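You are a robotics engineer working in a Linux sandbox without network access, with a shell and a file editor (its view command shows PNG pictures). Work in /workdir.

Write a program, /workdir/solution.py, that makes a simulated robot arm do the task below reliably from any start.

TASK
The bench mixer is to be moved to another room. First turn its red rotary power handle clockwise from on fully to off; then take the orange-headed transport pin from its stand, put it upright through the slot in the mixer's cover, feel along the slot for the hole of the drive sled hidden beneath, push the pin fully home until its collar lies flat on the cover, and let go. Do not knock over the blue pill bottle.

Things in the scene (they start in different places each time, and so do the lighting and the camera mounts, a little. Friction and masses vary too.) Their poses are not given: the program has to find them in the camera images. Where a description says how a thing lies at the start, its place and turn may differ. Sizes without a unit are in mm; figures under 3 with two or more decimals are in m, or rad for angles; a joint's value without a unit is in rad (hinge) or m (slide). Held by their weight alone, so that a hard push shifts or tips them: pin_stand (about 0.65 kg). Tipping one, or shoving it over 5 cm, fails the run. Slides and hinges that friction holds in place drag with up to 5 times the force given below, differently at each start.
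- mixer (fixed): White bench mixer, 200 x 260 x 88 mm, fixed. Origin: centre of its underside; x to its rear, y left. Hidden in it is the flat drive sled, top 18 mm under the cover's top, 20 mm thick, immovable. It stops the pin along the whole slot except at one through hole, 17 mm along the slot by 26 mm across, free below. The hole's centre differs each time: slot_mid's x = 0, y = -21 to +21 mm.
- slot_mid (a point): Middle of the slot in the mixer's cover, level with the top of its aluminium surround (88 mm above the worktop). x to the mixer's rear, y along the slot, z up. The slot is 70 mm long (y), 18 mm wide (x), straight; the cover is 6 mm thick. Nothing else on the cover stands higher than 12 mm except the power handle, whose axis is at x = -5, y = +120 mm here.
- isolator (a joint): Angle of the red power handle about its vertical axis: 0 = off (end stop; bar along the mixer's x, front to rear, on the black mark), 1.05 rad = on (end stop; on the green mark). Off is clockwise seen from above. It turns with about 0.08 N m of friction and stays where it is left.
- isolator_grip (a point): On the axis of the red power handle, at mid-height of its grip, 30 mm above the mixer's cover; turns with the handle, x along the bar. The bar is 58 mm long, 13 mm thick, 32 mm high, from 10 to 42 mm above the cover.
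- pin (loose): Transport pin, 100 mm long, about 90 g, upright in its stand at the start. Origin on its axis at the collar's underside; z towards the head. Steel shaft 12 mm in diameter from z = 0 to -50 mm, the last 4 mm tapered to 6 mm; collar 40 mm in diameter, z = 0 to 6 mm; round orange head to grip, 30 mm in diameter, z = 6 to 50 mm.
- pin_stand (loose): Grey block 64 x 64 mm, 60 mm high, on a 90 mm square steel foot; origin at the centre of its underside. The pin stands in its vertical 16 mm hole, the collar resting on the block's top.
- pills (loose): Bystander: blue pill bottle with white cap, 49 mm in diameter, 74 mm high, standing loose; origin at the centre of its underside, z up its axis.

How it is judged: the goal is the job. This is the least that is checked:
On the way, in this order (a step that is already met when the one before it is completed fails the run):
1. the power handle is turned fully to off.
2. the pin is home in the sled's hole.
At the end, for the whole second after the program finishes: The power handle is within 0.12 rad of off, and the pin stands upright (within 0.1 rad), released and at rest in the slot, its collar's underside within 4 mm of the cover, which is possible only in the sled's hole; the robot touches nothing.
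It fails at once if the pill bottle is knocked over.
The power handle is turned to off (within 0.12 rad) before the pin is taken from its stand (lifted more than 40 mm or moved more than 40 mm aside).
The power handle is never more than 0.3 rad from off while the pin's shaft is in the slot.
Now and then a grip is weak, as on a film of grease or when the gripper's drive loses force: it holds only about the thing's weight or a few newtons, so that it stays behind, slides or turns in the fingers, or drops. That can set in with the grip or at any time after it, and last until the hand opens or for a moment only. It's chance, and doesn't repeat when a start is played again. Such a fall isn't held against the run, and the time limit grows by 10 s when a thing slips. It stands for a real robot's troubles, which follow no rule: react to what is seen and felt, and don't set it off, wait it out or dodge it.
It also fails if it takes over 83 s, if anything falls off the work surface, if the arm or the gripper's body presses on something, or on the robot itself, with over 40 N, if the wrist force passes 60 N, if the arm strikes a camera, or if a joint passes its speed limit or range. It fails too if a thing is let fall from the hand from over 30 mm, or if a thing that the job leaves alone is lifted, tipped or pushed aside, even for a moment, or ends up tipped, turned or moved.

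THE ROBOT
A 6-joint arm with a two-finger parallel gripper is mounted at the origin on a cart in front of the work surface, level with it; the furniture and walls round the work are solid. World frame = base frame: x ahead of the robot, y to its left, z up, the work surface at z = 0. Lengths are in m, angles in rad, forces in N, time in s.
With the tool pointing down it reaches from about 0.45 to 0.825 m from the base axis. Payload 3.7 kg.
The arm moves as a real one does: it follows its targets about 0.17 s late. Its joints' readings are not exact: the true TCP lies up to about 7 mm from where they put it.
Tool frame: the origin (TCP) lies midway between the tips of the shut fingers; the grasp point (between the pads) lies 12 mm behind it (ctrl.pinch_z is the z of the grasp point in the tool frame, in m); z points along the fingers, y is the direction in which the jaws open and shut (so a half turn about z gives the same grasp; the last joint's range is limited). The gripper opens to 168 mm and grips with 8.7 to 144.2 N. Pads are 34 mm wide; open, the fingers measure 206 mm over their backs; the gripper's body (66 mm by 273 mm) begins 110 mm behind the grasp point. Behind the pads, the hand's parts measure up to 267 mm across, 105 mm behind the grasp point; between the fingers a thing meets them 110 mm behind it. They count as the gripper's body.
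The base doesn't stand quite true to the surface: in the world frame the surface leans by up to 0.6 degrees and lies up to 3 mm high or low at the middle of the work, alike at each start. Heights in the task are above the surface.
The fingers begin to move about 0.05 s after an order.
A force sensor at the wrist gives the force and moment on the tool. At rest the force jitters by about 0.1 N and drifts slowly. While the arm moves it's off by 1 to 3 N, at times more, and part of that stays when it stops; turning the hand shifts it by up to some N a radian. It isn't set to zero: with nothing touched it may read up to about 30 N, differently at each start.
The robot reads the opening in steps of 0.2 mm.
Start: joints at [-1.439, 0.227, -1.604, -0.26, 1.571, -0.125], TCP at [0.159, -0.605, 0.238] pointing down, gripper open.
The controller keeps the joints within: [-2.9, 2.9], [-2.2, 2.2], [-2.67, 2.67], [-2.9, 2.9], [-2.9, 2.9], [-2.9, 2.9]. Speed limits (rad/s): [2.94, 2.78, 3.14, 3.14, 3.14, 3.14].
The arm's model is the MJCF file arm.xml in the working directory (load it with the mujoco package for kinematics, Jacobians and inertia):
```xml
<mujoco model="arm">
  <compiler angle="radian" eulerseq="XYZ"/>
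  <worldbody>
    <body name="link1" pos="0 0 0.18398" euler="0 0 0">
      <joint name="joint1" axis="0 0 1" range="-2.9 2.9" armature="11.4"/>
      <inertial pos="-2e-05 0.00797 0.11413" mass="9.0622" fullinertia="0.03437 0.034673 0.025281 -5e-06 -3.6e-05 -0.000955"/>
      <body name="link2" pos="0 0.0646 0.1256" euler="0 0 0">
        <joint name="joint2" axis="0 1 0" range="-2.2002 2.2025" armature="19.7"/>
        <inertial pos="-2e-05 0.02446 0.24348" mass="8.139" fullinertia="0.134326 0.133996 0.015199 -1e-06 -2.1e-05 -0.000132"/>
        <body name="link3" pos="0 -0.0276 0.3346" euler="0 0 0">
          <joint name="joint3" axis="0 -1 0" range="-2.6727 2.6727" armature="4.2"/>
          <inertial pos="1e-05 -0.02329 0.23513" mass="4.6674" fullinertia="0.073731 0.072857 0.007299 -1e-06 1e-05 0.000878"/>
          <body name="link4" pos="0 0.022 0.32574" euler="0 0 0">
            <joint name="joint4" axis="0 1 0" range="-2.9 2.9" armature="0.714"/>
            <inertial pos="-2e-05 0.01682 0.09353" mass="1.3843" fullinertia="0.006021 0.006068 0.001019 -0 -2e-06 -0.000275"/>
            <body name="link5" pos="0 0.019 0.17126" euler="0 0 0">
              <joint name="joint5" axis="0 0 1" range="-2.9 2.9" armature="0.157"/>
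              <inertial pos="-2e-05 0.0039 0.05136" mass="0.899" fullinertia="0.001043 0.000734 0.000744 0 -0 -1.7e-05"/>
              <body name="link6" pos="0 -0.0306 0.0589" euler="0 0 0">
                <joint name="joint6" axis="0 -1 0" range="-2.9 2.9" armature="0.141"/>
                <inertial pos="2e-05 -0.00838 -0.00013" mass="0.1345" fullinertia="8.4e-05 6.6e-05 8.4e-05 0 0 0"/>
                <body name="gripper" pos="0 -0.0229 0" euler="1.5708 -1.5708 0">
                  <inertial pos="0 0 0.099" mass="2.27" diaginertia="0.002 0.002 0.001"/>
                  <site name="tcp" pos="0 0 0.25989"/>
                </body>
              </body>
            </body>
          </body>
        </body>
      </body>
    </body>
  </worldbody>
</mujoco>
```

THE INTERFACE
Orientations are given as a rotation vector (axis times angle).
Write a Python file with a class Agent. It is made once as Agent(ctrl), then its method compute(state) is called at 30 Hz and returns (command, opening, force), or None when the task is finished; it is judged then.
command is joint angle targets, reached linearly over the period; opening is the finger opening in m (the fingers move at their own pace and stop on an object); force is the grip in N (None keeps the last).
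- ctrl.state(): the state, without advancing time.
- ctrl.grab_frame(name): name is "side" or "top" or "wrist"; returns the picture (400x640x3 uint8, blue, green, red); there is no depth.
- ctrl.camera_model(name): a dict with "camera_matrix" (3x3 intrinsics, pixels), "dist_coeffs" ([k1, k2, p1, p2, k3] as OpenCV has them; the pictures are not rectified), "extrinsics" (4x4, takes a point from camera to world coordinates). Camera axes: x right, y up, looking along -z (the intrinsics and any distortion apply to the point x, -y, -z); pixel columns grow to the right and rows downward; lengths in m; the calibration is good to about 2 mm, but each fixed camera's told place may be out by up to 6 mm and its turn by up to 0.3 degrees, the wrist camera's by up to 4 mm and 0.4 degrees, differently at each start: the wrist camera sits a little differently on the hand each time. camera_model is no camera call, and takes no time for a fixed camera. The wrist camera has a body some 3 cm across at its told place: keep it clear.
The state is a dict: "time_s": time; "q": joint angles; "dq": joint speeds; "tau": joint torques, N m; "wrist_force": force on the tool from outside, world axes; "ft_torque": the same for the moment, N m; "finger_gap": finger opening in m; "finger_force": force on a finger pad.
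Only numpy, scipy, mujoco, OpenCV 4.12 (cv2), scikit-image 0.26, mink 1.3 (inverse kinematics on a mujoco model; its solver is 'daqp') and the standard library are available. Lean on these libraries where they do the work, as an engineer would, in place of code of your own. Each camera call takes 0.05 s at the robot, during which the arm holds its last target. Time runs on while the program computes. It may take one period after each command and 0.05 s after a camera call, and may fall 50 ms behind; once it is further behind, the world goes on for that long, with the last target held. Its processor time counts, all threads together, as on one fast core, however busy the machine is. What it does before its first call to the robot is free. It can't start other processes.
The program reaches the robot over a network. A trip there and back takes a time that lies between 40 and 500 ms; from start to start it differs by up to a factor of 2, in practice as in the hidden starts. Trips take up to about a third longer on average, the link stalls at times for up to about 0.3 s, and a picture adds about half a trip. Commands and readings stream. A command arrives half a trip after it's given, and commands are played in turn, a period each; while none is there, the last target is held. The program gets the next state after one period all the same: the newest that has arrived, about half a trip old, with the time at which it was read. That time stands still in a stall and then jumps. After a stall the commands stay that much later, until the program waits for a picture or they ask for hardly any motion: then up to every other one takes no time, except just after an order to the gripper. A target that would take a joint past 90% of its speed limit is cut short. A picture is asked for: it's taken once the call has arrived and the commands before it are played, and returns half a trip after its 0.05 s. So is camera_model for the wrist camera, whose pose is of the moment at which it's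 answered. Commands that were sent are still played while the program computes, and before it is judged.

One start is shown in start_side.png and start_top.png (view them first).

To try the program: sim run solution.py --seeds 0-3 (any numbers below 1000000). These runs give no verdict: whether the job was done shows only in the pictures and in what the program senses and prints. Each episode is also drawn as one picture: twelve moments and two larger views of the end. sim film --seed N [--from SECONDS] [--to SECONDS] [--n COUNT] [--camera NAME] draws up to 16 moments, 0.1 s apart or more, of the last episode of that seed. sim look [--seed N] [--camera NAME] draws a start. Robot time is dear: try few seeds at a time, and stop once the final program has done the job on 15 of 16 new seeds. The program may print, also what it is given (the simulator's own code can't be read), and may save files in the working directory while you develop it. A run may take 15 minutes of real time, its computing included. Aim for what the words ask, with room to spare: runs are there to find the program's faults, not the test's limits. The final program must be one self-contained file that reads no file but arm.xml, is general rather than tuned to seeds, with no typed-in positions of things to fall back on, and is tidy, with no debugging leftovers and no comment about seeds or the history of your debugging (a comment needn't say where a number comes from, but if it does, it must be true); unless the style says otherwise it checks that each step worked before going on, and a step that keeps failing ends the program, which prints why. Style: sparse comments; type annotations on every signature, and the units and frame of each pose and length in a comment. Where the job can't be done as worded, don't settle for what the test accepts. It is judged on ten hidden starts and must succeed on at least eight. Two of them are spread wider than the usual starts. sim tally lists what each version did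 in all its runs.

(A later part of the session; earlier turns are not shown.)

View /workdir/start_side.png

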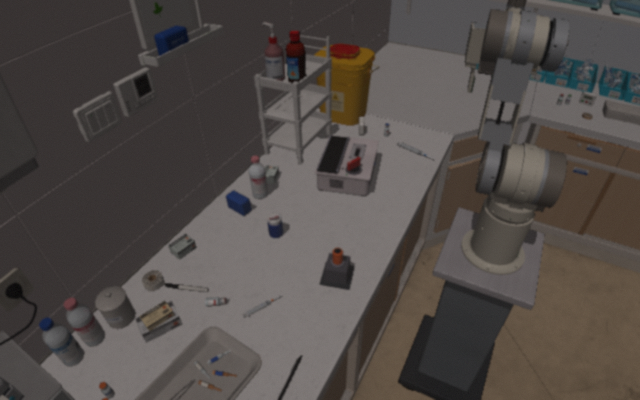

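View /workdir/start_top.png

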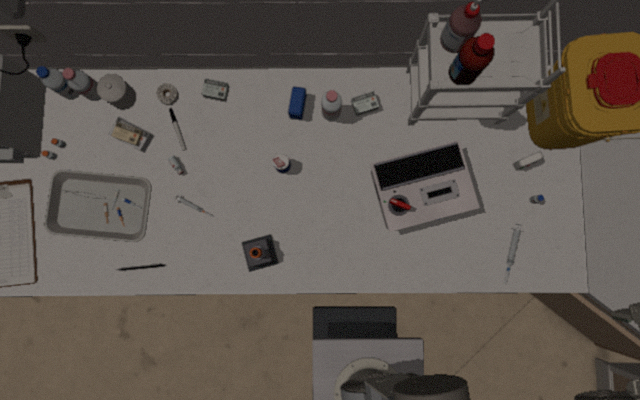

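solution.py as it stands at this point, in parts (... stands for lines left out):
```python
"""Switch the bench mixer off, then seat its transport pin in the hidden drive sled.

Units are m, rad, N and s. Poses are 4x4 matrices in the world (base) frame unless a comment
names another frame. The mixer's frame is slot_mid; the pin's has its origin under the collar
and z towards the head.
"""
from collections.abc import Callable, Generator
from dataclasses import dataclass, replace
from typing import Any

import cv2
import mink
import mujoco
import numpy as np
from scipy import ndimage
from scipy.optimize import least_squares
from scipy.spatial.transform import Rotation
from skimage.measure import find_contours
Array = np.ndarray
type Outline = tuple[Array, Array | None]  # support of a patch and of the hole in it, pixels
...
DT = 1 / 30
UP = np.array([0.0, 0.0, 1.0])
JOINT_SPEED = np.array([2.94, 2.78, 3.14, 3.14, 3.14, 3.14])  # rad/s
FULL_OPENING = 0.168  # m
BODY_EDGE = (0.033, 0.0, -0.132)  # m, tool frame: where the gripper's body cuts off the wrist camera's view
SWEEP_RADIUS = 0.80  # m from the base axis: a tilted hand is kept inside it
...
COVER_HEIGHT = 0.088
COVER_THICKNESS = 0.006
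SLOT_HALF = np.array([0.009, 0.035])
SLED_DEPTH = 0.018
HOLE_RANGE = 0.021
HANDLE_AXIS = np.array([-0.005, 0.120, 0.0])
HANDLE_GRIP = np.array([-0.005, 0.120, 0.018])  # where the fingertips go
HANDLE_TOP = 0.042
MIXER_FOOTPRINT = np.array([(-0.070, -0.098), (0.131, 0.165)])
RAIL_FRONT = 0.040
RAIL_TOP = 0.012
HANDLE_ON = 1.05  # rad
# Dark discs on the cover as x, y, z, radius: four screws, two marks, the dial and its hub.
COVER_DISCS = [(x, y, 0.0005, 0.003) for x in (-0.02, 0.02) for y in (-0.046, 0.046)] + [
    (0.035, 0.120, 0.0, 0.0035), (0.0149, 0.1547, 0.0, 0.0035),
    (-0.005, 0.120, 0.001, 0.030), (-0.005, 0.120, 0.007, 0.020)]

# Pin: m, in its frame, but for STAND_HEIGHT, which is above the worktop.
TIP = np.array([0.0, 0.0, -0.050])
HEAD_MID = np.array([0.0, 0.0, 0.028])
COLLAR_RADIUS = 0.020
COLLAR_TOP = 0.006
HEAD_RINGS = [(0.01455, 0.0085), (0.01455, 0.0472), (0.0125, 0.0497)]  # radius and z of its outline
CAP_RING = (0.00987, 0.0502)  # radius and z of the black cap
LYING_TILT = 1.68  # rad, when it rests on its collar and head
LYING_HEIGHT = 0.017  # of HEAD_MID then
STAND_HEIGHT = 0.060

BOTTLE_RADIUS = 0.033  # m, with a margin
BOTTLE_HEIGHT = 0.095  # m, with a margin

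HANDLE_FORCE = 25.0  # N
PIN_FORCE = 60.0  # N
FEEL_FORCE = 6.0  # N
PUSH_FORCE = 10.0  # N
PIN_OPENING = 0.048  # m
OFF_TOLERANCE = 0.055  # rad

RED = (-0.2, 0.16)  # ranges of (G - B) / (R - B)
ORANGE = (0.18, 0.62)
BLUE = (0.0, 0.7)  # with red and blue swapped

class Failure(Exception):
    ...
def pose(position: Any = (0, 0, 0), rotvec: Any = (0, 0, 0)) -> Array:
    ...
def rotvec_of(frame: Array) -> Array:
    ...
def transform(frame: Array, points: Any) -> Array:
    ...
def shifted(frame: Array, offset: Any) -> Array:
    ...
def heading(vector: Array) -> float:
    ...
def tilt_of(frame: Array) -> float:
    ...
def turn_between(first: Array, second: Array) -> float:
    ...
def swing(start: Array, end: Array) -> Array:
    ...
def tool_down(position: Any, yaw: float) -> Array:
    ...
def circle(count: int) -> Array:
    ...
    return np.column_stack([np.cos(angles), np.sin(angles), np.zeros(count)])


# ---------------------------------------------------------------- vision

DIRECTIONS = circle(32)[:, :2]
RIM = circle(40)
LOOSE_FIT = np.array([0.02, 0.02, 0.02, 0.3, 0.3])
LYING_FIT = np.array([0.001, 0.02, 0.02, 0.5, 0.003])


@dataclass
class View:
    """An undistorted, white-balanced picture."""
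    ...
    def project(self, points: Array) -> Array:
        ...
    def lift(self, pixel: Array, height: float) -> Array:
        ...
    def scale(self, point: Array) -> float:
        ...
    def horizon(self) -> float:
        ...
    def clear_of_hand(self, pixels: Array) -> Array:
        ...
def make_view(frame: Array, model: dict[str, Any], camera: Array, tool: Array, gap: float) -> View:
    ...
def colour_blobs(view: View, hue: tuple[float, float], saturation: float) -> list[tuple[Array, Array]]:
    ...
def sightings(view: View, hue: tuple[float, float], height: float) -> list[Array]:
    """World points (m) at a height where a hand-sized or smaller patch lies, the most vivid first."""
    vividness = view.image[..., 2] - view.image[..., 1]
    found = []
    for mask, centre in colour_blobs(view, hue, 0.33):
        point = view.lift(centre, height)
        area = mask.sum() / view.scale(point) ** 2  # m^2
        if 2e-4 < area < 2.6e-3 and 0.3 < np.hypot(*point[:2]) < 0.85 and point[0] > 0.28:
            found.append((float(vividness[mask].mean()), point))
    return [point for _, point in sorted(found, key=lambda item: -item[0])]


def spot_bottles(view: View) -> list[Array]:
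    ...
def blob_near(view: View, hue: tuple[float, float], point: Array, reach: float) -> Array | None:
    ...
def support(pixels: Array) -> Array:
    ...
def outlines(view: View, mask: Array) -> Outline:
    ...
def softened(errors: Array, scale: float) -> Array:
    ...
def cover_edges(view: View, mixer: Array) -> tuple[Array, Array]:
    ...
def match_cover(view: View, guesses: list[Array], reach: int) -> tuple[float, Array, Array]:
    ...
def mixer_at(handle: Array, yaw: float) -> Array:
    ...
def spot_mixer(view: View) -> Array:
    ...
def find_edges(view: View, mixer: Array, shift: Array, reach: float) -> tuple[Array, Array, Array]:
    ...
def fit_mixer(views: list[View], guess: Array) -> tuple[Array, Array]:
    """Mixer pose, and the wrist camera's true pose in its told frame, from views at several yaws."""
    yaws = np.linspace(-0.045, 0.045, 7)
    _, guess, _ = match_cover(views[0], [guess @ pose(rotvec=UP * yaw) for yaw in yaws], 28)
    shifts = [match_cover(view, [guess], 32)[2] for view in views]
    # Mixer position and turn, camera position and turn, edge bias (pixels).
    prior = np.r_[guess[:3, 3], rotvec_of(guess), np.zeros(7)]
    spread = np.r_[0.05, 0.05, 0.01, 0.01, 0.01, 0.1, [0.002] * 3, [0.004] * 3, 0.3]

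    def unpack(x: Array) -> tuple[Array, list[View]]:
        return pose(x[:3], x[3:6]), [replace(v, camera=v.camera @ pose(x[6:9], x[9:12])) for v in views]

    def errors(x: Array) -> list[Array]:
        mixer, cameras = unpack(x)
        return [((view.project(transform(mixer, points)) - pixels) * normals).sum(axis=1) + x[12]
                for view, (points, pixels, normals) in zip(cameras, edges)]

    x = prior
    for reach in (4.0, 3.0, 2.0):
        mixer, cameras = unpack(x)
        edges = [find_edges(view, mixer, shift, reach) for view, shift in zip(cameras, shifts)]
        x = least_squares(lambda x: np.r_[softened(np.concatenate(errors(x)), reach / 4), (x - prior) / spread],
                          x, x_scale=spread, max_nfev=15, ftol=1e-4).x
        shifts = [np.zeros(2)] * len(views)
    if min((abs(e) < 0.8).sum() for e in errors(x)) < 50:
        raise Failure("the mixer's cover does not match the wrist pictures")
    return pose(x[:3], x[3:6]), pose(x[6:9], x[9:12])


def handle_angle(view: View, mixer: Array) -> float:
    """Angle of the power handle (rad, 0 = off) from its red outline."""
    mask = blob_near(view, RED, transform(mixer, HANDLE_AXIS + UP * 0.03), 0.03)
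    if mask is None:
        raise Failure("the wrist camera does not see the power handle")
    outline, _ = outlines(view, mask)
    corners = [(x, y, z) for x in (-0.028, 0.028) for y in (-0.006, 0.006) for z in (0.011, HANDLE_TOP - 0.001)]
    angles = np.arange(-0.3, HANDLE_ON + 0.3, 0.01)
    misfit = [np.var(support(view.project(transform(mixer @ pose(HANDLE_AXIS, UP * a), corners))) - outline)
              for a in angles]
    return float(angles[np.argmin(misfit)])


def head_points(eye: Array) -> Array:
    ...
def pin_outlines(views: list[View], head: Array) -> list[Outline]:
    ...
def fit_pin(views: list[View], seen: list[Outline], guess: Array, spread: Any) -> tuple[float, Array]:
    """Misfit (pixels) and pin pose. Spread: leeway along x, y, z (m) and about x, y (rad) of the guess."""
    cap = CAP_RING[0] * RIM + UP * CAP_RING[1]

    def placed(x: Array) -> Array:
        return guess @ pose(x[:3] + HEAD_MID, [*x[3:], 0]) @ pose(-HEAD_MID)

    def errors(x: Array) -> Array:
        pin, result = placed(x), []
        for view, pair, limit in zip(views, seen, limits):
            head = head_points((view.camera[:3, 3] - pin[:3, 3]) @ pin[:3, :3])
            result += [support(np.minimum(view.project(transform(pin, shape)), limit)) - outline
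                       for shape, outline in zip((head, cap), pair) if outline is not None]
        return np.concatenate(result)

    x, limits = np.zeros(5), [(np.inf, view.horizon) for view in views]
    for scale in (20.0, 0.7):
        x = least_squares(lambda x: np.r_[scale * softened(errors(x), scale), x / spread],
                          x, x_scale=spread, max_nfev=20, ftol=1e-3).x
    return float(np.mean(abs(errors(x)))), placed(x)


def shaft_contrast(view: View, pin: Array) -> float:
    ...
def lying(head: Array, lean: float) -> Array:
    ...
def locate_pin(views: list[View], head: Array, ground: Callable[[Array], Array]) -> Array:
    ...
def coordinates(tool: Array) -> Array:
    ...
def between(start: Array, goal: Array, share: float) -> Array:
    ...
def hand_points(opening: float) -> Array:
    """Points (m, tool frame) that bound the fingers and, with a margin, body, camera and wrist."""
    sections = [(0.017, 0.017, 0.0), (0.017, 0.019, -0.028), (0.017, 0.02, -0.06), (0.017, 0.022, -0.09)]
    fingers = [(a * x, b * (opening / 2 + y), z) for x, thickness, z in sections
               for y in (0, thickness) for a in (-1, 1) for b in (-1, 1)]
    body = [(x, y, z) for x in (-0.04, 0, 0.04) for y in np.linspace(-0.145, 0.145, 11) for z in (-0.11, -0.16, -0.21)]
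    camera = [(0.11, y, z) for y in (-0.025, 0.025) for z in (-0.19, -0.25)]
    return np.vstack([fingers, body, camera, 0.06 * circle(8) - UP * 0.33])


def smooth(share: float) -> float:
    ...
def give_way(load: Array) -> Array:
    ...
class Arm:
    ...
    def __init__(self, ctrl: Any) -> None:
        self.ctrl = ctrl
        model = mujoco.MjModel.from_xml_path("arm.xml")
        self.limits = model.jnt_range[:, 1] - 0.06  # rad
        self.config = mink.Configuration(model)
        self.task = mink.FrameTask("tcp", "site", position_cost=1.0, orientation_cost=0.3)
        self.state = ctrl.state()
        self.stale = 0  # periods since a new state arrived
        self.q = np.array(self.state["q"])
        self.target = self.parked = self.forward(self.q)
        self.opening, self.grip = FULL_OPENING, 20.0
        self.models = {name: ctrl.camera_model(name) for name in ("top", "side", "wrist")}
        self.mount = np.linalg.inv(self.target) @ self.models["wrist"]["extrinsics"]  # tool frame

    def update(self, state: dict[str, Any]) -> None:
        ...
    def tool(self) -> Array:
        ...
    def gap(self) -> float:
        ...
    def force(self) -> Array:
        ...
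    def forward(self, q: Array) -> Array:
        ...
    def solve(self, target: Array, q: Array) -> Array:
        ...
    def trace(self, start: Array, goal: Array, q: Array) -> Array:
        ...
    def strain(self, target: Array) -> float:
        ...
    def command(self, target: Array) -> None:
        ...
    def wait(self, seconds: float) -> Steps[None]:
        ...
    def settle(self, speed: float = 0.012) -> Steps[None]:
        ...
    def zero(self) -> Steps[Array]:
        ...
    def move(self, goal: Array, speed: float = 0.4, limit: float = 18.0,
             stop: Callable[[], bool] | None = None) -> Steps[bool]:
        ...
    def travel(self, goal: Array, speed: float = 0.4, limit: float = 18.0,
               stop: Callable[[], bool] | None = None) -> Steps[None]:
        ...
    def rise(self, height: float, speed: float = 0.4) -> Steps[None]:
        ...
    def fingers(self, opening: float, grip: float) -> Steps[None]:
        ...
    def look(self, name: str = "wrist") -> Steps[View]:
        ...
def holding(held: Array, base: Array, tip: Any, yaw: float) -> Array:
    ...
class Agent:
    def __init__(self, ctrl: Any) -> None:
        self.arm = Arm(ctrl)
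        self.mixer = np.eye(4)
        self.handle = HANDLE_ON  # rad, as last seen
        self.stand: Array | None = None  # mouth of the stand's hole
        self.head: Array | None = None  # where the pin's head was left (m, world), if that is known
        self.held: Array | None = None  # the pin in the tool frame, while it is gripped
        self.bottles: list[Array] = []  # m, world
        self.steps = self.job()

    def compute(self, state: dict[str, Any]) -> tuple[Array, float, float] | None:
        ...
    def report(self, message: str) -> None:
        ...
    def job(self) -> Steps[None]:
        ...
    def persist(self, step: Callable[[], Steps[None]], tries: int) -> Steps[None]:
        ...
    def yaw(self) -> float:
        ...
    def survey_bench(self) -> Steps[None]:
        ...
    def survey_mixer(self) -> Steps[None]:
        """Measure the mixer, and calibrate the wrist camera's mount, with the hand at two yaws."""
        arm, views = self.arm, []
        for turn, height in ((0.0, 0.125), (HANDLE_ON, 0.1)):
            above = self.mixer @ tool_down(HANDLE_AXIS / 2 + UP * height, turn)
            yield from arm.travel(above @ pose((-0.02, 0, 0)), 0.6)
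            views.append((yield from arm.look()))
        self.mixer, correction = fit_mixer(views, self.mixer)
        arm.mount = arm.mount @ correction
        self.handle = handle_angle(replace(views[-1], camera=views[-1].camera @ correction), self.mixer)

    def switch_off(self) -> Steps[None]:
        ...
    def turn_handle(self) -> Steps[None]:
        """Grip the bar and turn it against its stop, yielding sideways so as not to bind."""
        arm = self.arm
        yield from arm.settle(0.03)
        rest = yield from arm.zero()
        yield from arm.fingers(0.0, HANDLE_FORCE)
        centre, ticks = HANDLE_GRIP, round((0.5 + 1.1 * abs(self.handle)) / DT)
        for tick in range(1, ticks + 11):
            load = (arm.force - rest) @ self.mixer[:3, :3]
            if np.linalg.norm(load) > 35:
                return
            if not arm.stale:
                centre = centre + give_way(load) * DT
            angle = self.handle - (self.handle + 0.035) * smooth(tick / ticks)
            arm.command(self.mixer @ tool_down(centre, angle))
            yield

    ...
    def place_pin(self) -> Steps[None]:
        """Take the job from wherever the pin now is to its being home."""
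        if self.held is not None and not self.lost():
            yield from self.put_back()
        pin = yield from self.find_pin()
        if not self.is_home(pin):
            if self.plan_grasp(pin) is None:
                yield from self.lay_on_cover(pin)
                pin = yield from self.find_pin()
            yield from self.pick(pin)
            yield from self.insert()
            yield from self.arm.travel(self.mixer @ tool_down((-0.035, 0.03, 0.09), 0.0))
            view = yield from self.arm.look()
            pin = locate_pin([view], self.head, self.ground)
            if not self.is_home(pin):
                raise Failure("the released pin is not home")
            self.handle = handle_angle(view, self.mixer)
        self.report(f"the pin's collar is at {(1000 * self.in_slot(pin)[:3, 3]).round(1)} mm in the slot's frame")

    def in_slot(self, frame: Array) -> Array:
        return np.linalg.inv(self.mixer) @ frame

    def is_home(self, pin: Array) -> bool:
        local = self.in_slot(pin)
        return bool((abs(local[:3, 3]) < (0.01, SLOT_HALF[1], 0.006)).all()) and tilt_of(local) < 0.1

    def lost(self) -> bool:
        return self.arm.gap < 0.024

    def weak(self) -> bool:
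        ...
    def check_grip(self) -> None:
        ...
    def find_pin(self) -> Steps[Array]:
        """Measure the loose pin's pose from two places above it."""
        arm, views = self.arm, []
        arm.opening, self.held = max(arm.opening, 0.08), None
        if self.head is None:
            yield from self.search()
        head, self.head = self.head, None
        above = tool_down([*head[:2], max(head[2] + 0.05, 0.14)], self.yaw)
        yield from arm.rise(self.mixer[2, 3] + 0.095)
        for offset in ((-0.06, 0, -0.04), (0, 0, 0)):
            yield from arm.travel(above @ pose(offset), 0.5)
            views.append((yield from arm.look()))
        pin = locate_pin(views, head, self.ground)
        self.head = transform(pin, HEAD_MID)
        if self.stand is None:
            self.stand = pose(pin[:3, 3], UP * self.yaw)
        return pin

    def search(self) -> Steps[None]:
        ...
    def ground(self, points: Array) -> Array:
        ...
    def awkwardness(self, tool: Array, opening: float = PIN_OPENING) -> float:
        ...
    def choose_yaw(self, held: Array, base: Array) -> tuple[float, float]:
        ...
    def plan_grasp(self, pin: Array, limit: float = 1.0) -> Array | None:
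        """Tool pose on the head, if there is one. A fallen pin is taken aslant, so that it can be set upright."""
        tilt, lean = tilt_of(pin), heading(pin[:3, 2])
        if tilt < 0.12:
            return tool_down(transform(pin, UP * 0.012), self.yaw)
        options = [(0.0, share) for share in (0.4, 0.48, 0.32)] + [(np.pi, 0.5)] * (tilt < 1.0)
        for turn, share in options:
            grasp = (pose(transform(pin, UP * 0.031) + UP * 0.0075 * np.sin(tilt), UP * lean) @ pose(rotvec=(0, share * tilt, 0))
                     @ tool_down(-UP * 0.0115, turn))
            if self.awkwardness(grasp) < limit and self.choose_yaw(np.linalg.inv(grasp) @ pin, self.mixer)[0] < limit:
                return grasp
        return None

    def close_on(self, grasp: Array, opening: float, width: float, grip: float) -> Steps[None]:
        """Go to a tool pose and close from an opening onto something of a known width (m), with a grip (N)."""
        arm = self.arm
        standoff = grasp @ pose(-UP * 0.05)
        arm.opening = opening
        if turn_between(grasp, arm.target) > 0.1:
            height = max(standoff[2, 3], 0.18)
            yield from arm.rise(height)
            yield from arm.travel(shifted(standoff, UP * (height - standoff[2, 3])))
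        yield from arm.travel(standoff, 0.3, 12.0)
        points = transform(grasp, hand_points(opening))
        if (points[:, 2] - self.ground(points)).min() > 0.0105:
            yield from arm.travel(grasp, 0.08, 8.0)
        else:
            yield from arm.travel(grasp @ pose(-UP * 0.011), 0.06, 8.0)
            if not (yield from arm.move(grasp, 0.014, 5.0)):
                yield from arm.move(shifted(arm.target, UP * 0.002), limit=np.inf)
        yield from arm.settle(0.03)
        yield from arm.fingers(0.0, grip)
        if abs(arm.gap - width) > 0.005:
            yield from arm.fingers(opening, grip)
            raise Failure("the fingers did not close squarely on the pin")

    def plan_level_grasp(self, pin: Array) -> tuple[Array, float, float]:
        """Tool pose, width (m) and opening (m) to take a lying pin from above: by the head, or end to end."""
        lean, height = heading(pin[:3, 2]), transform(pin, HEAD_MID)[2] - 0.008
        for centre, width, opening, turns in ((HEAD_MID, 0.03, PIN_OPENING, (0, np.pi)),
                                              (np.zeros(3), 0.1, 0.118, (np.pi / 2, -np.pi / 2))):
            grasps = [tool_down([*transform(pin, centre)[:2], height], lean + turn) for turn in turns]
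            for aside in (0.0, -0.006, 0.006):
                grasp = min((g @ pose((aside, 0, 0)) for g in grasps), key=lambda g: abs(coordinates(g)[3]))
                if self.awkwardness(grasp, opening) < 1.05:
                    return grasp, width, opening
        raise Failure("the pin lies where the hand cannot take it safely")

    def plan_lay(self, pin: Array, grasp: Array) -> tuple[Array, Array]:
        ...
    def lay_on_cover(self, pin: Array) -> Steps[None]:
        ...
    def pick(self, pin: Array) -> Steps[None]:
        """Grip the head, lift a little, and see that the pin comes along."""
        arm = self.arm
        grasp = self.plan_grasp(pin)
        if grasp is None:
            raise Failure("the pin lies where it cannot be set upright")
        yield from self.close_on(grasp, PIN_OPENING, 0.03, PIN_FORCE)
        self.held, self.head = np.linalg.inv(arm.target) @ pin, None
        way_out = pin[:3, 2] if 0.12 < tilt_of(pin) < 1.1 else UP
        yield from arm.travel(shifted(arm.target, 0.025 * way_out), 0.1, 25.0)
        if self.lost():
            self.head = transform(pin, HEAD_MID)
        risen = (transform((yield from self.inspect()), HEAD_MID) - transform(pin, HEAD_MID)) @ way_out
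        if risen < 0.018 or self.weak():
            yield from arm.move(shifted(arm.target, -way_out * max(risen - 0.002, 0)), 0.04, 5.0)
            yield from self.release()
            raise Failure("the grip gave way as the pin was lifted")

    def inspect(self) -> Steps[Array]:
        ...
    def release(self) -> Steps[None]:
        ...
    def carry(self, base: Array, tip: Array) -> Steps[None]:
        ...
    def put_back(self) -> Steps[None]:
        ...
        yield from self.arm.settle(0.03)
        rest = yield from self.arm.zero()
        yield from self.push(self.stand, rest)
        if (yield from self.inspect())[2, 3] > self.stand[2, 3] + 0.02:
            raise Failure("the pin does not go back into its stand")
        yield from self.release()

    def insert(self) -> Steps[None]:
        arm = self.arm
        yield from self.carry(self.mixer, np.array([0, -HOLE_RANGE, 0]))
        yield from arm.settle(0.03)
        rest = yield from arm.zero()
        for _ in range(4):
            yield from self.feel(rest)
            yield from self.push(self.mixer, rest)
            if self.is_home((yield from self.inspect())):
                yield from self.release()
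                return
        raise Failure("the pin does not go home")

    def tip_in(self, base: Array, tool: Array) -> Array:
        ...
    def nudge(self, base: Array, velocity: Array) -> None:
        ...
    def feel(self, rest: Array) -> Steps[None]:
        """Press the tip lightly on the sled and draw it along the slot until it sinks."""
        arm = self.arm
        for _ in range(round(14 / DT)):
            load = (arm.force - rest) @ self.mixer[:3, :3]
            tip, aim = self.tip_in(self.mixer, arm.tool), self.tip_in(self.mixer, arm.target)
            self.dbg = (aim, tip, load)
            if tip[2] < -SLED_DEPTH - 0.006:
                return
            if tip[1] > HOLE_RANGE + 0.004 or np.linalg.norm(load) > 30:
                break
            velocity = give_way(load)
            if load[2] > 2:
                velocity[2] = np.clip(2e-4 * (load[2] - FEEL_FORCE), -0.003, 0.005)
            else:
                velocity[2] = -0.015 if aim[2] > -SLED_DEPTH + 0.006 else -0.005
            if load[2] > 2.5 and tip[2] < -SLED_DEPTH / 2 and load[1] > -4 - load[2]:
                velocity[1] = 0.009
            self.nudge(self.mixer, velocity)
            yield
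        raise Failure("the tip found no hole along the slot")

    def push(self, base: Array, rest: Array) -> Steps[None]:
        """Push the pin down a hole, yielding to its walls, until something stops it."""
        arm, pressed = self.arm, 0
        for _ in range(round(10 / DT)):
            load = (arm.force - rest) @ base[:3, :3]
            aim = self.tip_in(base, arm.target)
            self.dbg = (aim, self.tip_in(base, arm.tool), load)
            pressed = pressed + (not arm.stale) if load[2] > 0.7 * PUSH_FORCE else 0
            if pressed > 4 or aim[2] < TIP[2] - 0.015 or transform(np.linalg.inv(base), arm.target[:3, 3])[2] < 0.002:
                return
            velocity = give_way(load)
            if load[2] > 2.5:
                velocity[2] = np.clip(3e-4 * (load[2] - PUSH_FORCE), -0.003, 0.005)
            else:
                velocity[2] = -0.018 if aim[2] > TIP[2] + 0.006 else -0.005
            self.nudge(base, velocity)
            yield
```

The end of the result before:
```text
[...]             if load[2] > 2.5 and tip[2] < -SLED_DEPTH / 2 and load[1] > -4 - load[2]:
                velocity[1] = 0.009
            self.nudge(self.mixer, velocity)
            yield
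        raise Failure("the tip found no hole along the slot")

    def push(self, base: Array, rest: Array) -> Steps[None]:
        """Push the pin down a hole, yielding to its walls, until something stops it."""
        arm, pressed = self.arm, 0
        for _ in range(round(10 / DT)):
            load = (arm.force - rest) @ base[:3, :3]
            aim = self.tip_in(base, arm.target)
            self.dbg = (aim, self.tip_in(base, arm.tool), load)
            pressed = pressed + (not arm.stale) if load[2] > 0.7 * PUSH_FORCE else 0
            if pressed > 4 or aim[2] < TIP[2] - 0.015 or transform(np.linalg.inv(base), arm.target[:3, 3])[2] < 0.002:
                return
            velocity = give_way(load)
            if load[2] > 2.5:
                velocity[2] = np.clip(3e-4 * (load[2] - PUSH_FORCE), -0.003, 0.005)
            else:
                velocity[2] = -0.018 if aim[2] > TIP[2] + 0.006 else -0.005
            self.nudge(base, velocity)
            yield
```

```bash
cd /workdir; python - <<'E'
s=open('solution.py').read()
def rep(a,b):
    global s
    assert a in s,a
    s=s.replace(a,b)
rep("            self.dbg = (aim, tip, load)\n","")
rep("            self.dbg = (aim, self.tip_in(base, arm.tool), load)\n","")
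rep("np.linspace(-0.045, 0.045, 7)","np.linspace(-0.06, 0.06, 9)")
rep('''until it sinks."""
        arm = self.arm
''','''until it sinks.

        Rest is the wrist force (N, world) with nothing touched.
        """
        arm = self.arm
        run_on = 0.0  # m still to slide: the tip loses touch short of the hole's centre
''')
rep("""                velocity[1] = 0.009
""","""                run_on = 0.0015
            if run_on > 0 and not arm.stale:
                velocity[1] = SLIDE_SPEED
                run_on -= SLIDE_SPEED * DT
""")
rep("PIN_OPENING = 0.048","SLIDE_SPEED = 0.009  # m/s\nPIN_OPENING = 0.048")
rep("""            if self.is_home((yield from self.inspect())):
                yield from self.release()
                return
""","""            pin = yield from self.inspect()
            if self.is_home(pin):
                yield from self.release()
                return
            if tilt_of(self.in_slot(pin)) > 0.1:
                raise Failure("the pin has turned in the fingers")
""")
rep("""            grasp = (pose(transform(pin, UP * 0.031) + UP * 0.0075 * np.sin(tilt), UP * lean) @ pose(rotvec=(0, share * tilt, 0))
                     @ tool_down(-UP * 0.0115, turn))
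            if self.awkwardness(grasp) < limit and self.choose_yaw(np.linalg.inv(grasp) @ pin, self.mixer)[0] < limit:
""","""            grasp = pose(pinch, UP * lean) @ pose(rotvec=(0, share * tilt, 0)) @ tool_down(UP * self.arm.pinch_z, turn)
            held = np.linalg.inv(grasp) @ pin
            if self.awkwardness(grasp) < limit and self.choose_yaw(held, self.mixer)[0] < limit:
""")
rep("        options = [(0.0, share)","        pinch = transform(pin, UP * 0.031) + UP * 0.0075 * np.sin(tilt)  # m, world: high, for the pads' corners\n        options = [(0.0, share)")
rep("        self.ctrl = ctrl\n","        self.ctrl = ctrl\n        self.pinch_z = float(ctrl.pinch_z)  # m, tool frame\n")
rep("return tool_down(transform(pin, UP * 0.012), self.yaw)","return tool_down(transform(pin, PIN_GRIP), self.yaw)")
rep("COLLAR_RADIUS = 0.020\n","PIN_GRIP = np.array([0.0, 0.0, 0.012])  # where the fingertips go when it stands\nPIN_LENGTH = 0.100\nHEAD_WIDTH = 0.030\nCOLLAR_RADIUS = 0.020\n")
rep("((HEAD_MID, 0.03, PIN_OPENING","((HEAD_MID, HEAD_WIDTH, PIN_OPENING")
rep("(np.zeros(3), 0.1, 0.118,","(np.zeros(3), PIN_LENGTH, 0.118,")
rep("PIN_OPENING, 0.03, PIN_FORCE","PIN_OPENING, HEAD_WIDTH, PIN_FORCE")
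rep("self.arm.gap < 0.024","self.arm.gap < 0.8 * HEAD_WIDTH")
rep("""            if pressed > 4 or aim[2] < TIP[2] - 0.015 or transform(np.linalg.inv(base), arm.target[:3, 3])[2] < 0.002:
""","""            fingertips = transform(np.linalg.inv(base), arm.target[:3, 3])  # m, base's frame
            if pressed > 4 or aim[2] < TIP[2] - 0.015 or fingertips[2] < 0.002:
""")
rep("            load = (arm.force - rest) @ self.mixer[:3, :3]\n","            load = (arm.force - rest) @ self.mixer[:3, :3]  # N, mixer frame\n")
rep("            load = (arm.force - rest) @ base[:3, :3]\n","            load = (arm.force - rest) @ base[:3, :3]  # N, base's frame\n")
rep("        self.mixer = np.eye(4)\n","        self.mixer = np.eye(4)  # pose of slot_mid, world\n")
rep("# mouth of the stand's hole","# pose of the mouth of the stand's hole, world")
rep("self.target = self.parked = self.forward(self.q)","self.target = self.parked = self.forward(self.q)  # tool poses, world")
rep("self.opening, self.grip = FULL_OPENING, 20.0","self.opening, self.grip = FULL_OPENING, 20.0  # m, N")
rep("((0.0, 0.125), (HANDLE_ON, 0.1)):","((0.0, 0.125), (HANDLE_ON, 0.1)):  # rad, m, mixer frame")
rep("((-0.06, 0, -0.04), (0, 0, 0)):","((-0.06, 0, -0.04), (0, 0, 0)):  # m, tool frame")
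rep("            yield from self.arm.travel(self.mixer @ tool_down((-0.035, 0.03, 0.09), 0.0))","            yield from self.arm.travel(self.mixer @ tool_down(FINAL_VIEW, 0.0))")
rep("HANDLE_TOP = 0.042\n","HANDLE_TOP = 0.042\nFINAL_VIEW = (-0.035, 0.03, 0.09)  # from here the fingers hide neither pin nor handle\n")
rep("LOOSE_FIT = np","# Leeway of a pin fit: along x, y, z (m) and about x, y (rad) of the pin's frame.\nLOOSE_FIT = np")
rep("pin pose. Spread: leeway along x, y, z (m) and about x, y (rad) of the guess.","pin pose, with a leeway (spread) round a guessed pose.")
rep("    sections = [","    # Half width, thickness and z of a finger.\n    sections = [")
rep("    corners = [(x, y, z) for x in (-0.028","    # The bar's corners: m, in the handle's frame at the level of the cover.\n    corners = [(x, y, z) for x in (-0.028")
rep('''    def insert(self) -> Steps[None]:
''','''    def insert(self) -> Steps[None]:
        """Enter the slot at one end of the hole's range, find the hole, push home and let go."""
''')
rep("        if (points[:, 2] - self.ground(points)).min() > 0.0105:\n","        if (points[:, 2] - self.ground(points)).min() > 0.0105:  # m; any nearer and the last part is crept\n")
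rep("    def in_slot(self, frame: Array) -> Array:\n",'    def in_slot(self, frame: Array) -> Array:\n        """A world pose in the mixer\'s frame."""\n')
rep("World points (m) at a height where a hand-sized or smaller patch lies, the most vivid first.","World points (m), at a given z, of the small patches of a colour in reach, the most vivid first.")
rep("are in the world (base) frame","are in the world (base) frame") if False else None
rep("Poses are 4x4 matrices in the world (base) frame unless a comment\nnames another frame. The mixer's frame is slot_mid; the pin's has its origin under the collar\nand z towards the head.","Poses (4x4 matrices), points and heights are in the world frame unless\na comment names another frame or they are multiplied onto one. The mixer's frame is slot_mid; the\npin's has its origin under the collar and z towards the head.")
open('solution.py','w').write(s)
E
awk 'length>120{print FILENAME": "FNR": "length}' solution.py; wc -l solution.py
python - <<'E'
s=open('/workdir/dev/fault.txt').read()
s=s.replace("'feel':d is not None and d[1][2]<-.004,'slide':d is not None and d[1][1]>-.019 and d[2][2]>3,","'inslot':h and abs(loc[1])<.03 and s.tip_in(s.mixer,s.arm.tool)[2]<-.008,")
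s=s.replace("'slot':10,'stand':8}","'slot':10,'stand':2,'inslot':25}").replace("'slot':.04}","'slot':.04,'inslot':.13}")
s=s.replace("        if o>0 or s._n","        if MODE=='inslot' and s._n==20: s.arm.state=dict(st,finger_gap=0.);s.lost=lambda:(s.__dict__.pop('lost'),True)[1] if s.held is None else True\n        if MODE=='stand' and s._n==2: s.weak=lambda:True if s.held is not None and not hasattr(s,'_r') else False; _pb=s.put_back; s.put_back=lambda:(setattr(s,'_r',1),s.__dict__.pop('weak'),_pb())[2]\n        if MODE=='stand': return q,o,f\n        if MODE=='inslot' and s.held is None: s.__dict__.pop('lost',None);s._u=1;return q,o,f\n        if o>0 or s._n").replace("'inslot':25","'inslot':99")
open('/workdir/dev/fault.txt','w').write(s)
E
sed -i '/^def _weak/,$d' dev/wrap.txt
i=14; for m in inslot stand; do (cat solution.py dev/wrap.txt dev/fault.txt; echo "MODE='$m'") > dev/run_$m.py; sim run dev/run_$m.py --seeds $i; i=$((i+1)); done
```

```text
1051 solution.py
seed 14: ran (41.38 s, 0.07 s of it while the program computed)
  peaks (forces smoothed over 0.04 s; joint_speed as a share of its limit): {'wrist_N': 12.69, 'joint_speed': 0.57}
  printed:
      9.8 s  the handle is at 0.01 rad
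    FAULT inslot 20.375
     21.1 s  place_pin: the pin slipped out of the fingers
     40.1 s  the pin's collar is at [0.6 1.2 1.3] mm in the slot's frame
     40.1 s  done: the handle is off and the pin is home
    log 634541 mixer [ 0.5108 -0.1314  0.0861] [-0.0011  0.018   0.2028]
seed 14 drawn, picture: /workdir/pics/film_20_14.png
1 run
seed 15: ran (44.41 s, 0.07 s of it while the program computed)
  peaks (forces smoothed over 0.04 s; joint_speed as a share of its limit): {'wrist_N': 11.96, 'joint_speed': 0.57}
  printed:
     10.2 s  the handle is at 0.02 rad
    FAULT stand 16.0917
     16.6 s  place_pin: the grip gave way over the stand
     43.1 s  the pin's collar is at [  0.2 -15.1   0.3] mm in the slot's frame
     43.1 s  done: the handle is off and the pin is home
    log 115203 mixer [ 0.4806 -0.0438  0.0884] [-0.007   0.0191 -0.2879]
seed 15 drawn, picture: /workdir/pics/film_21_15.png
1 run
```

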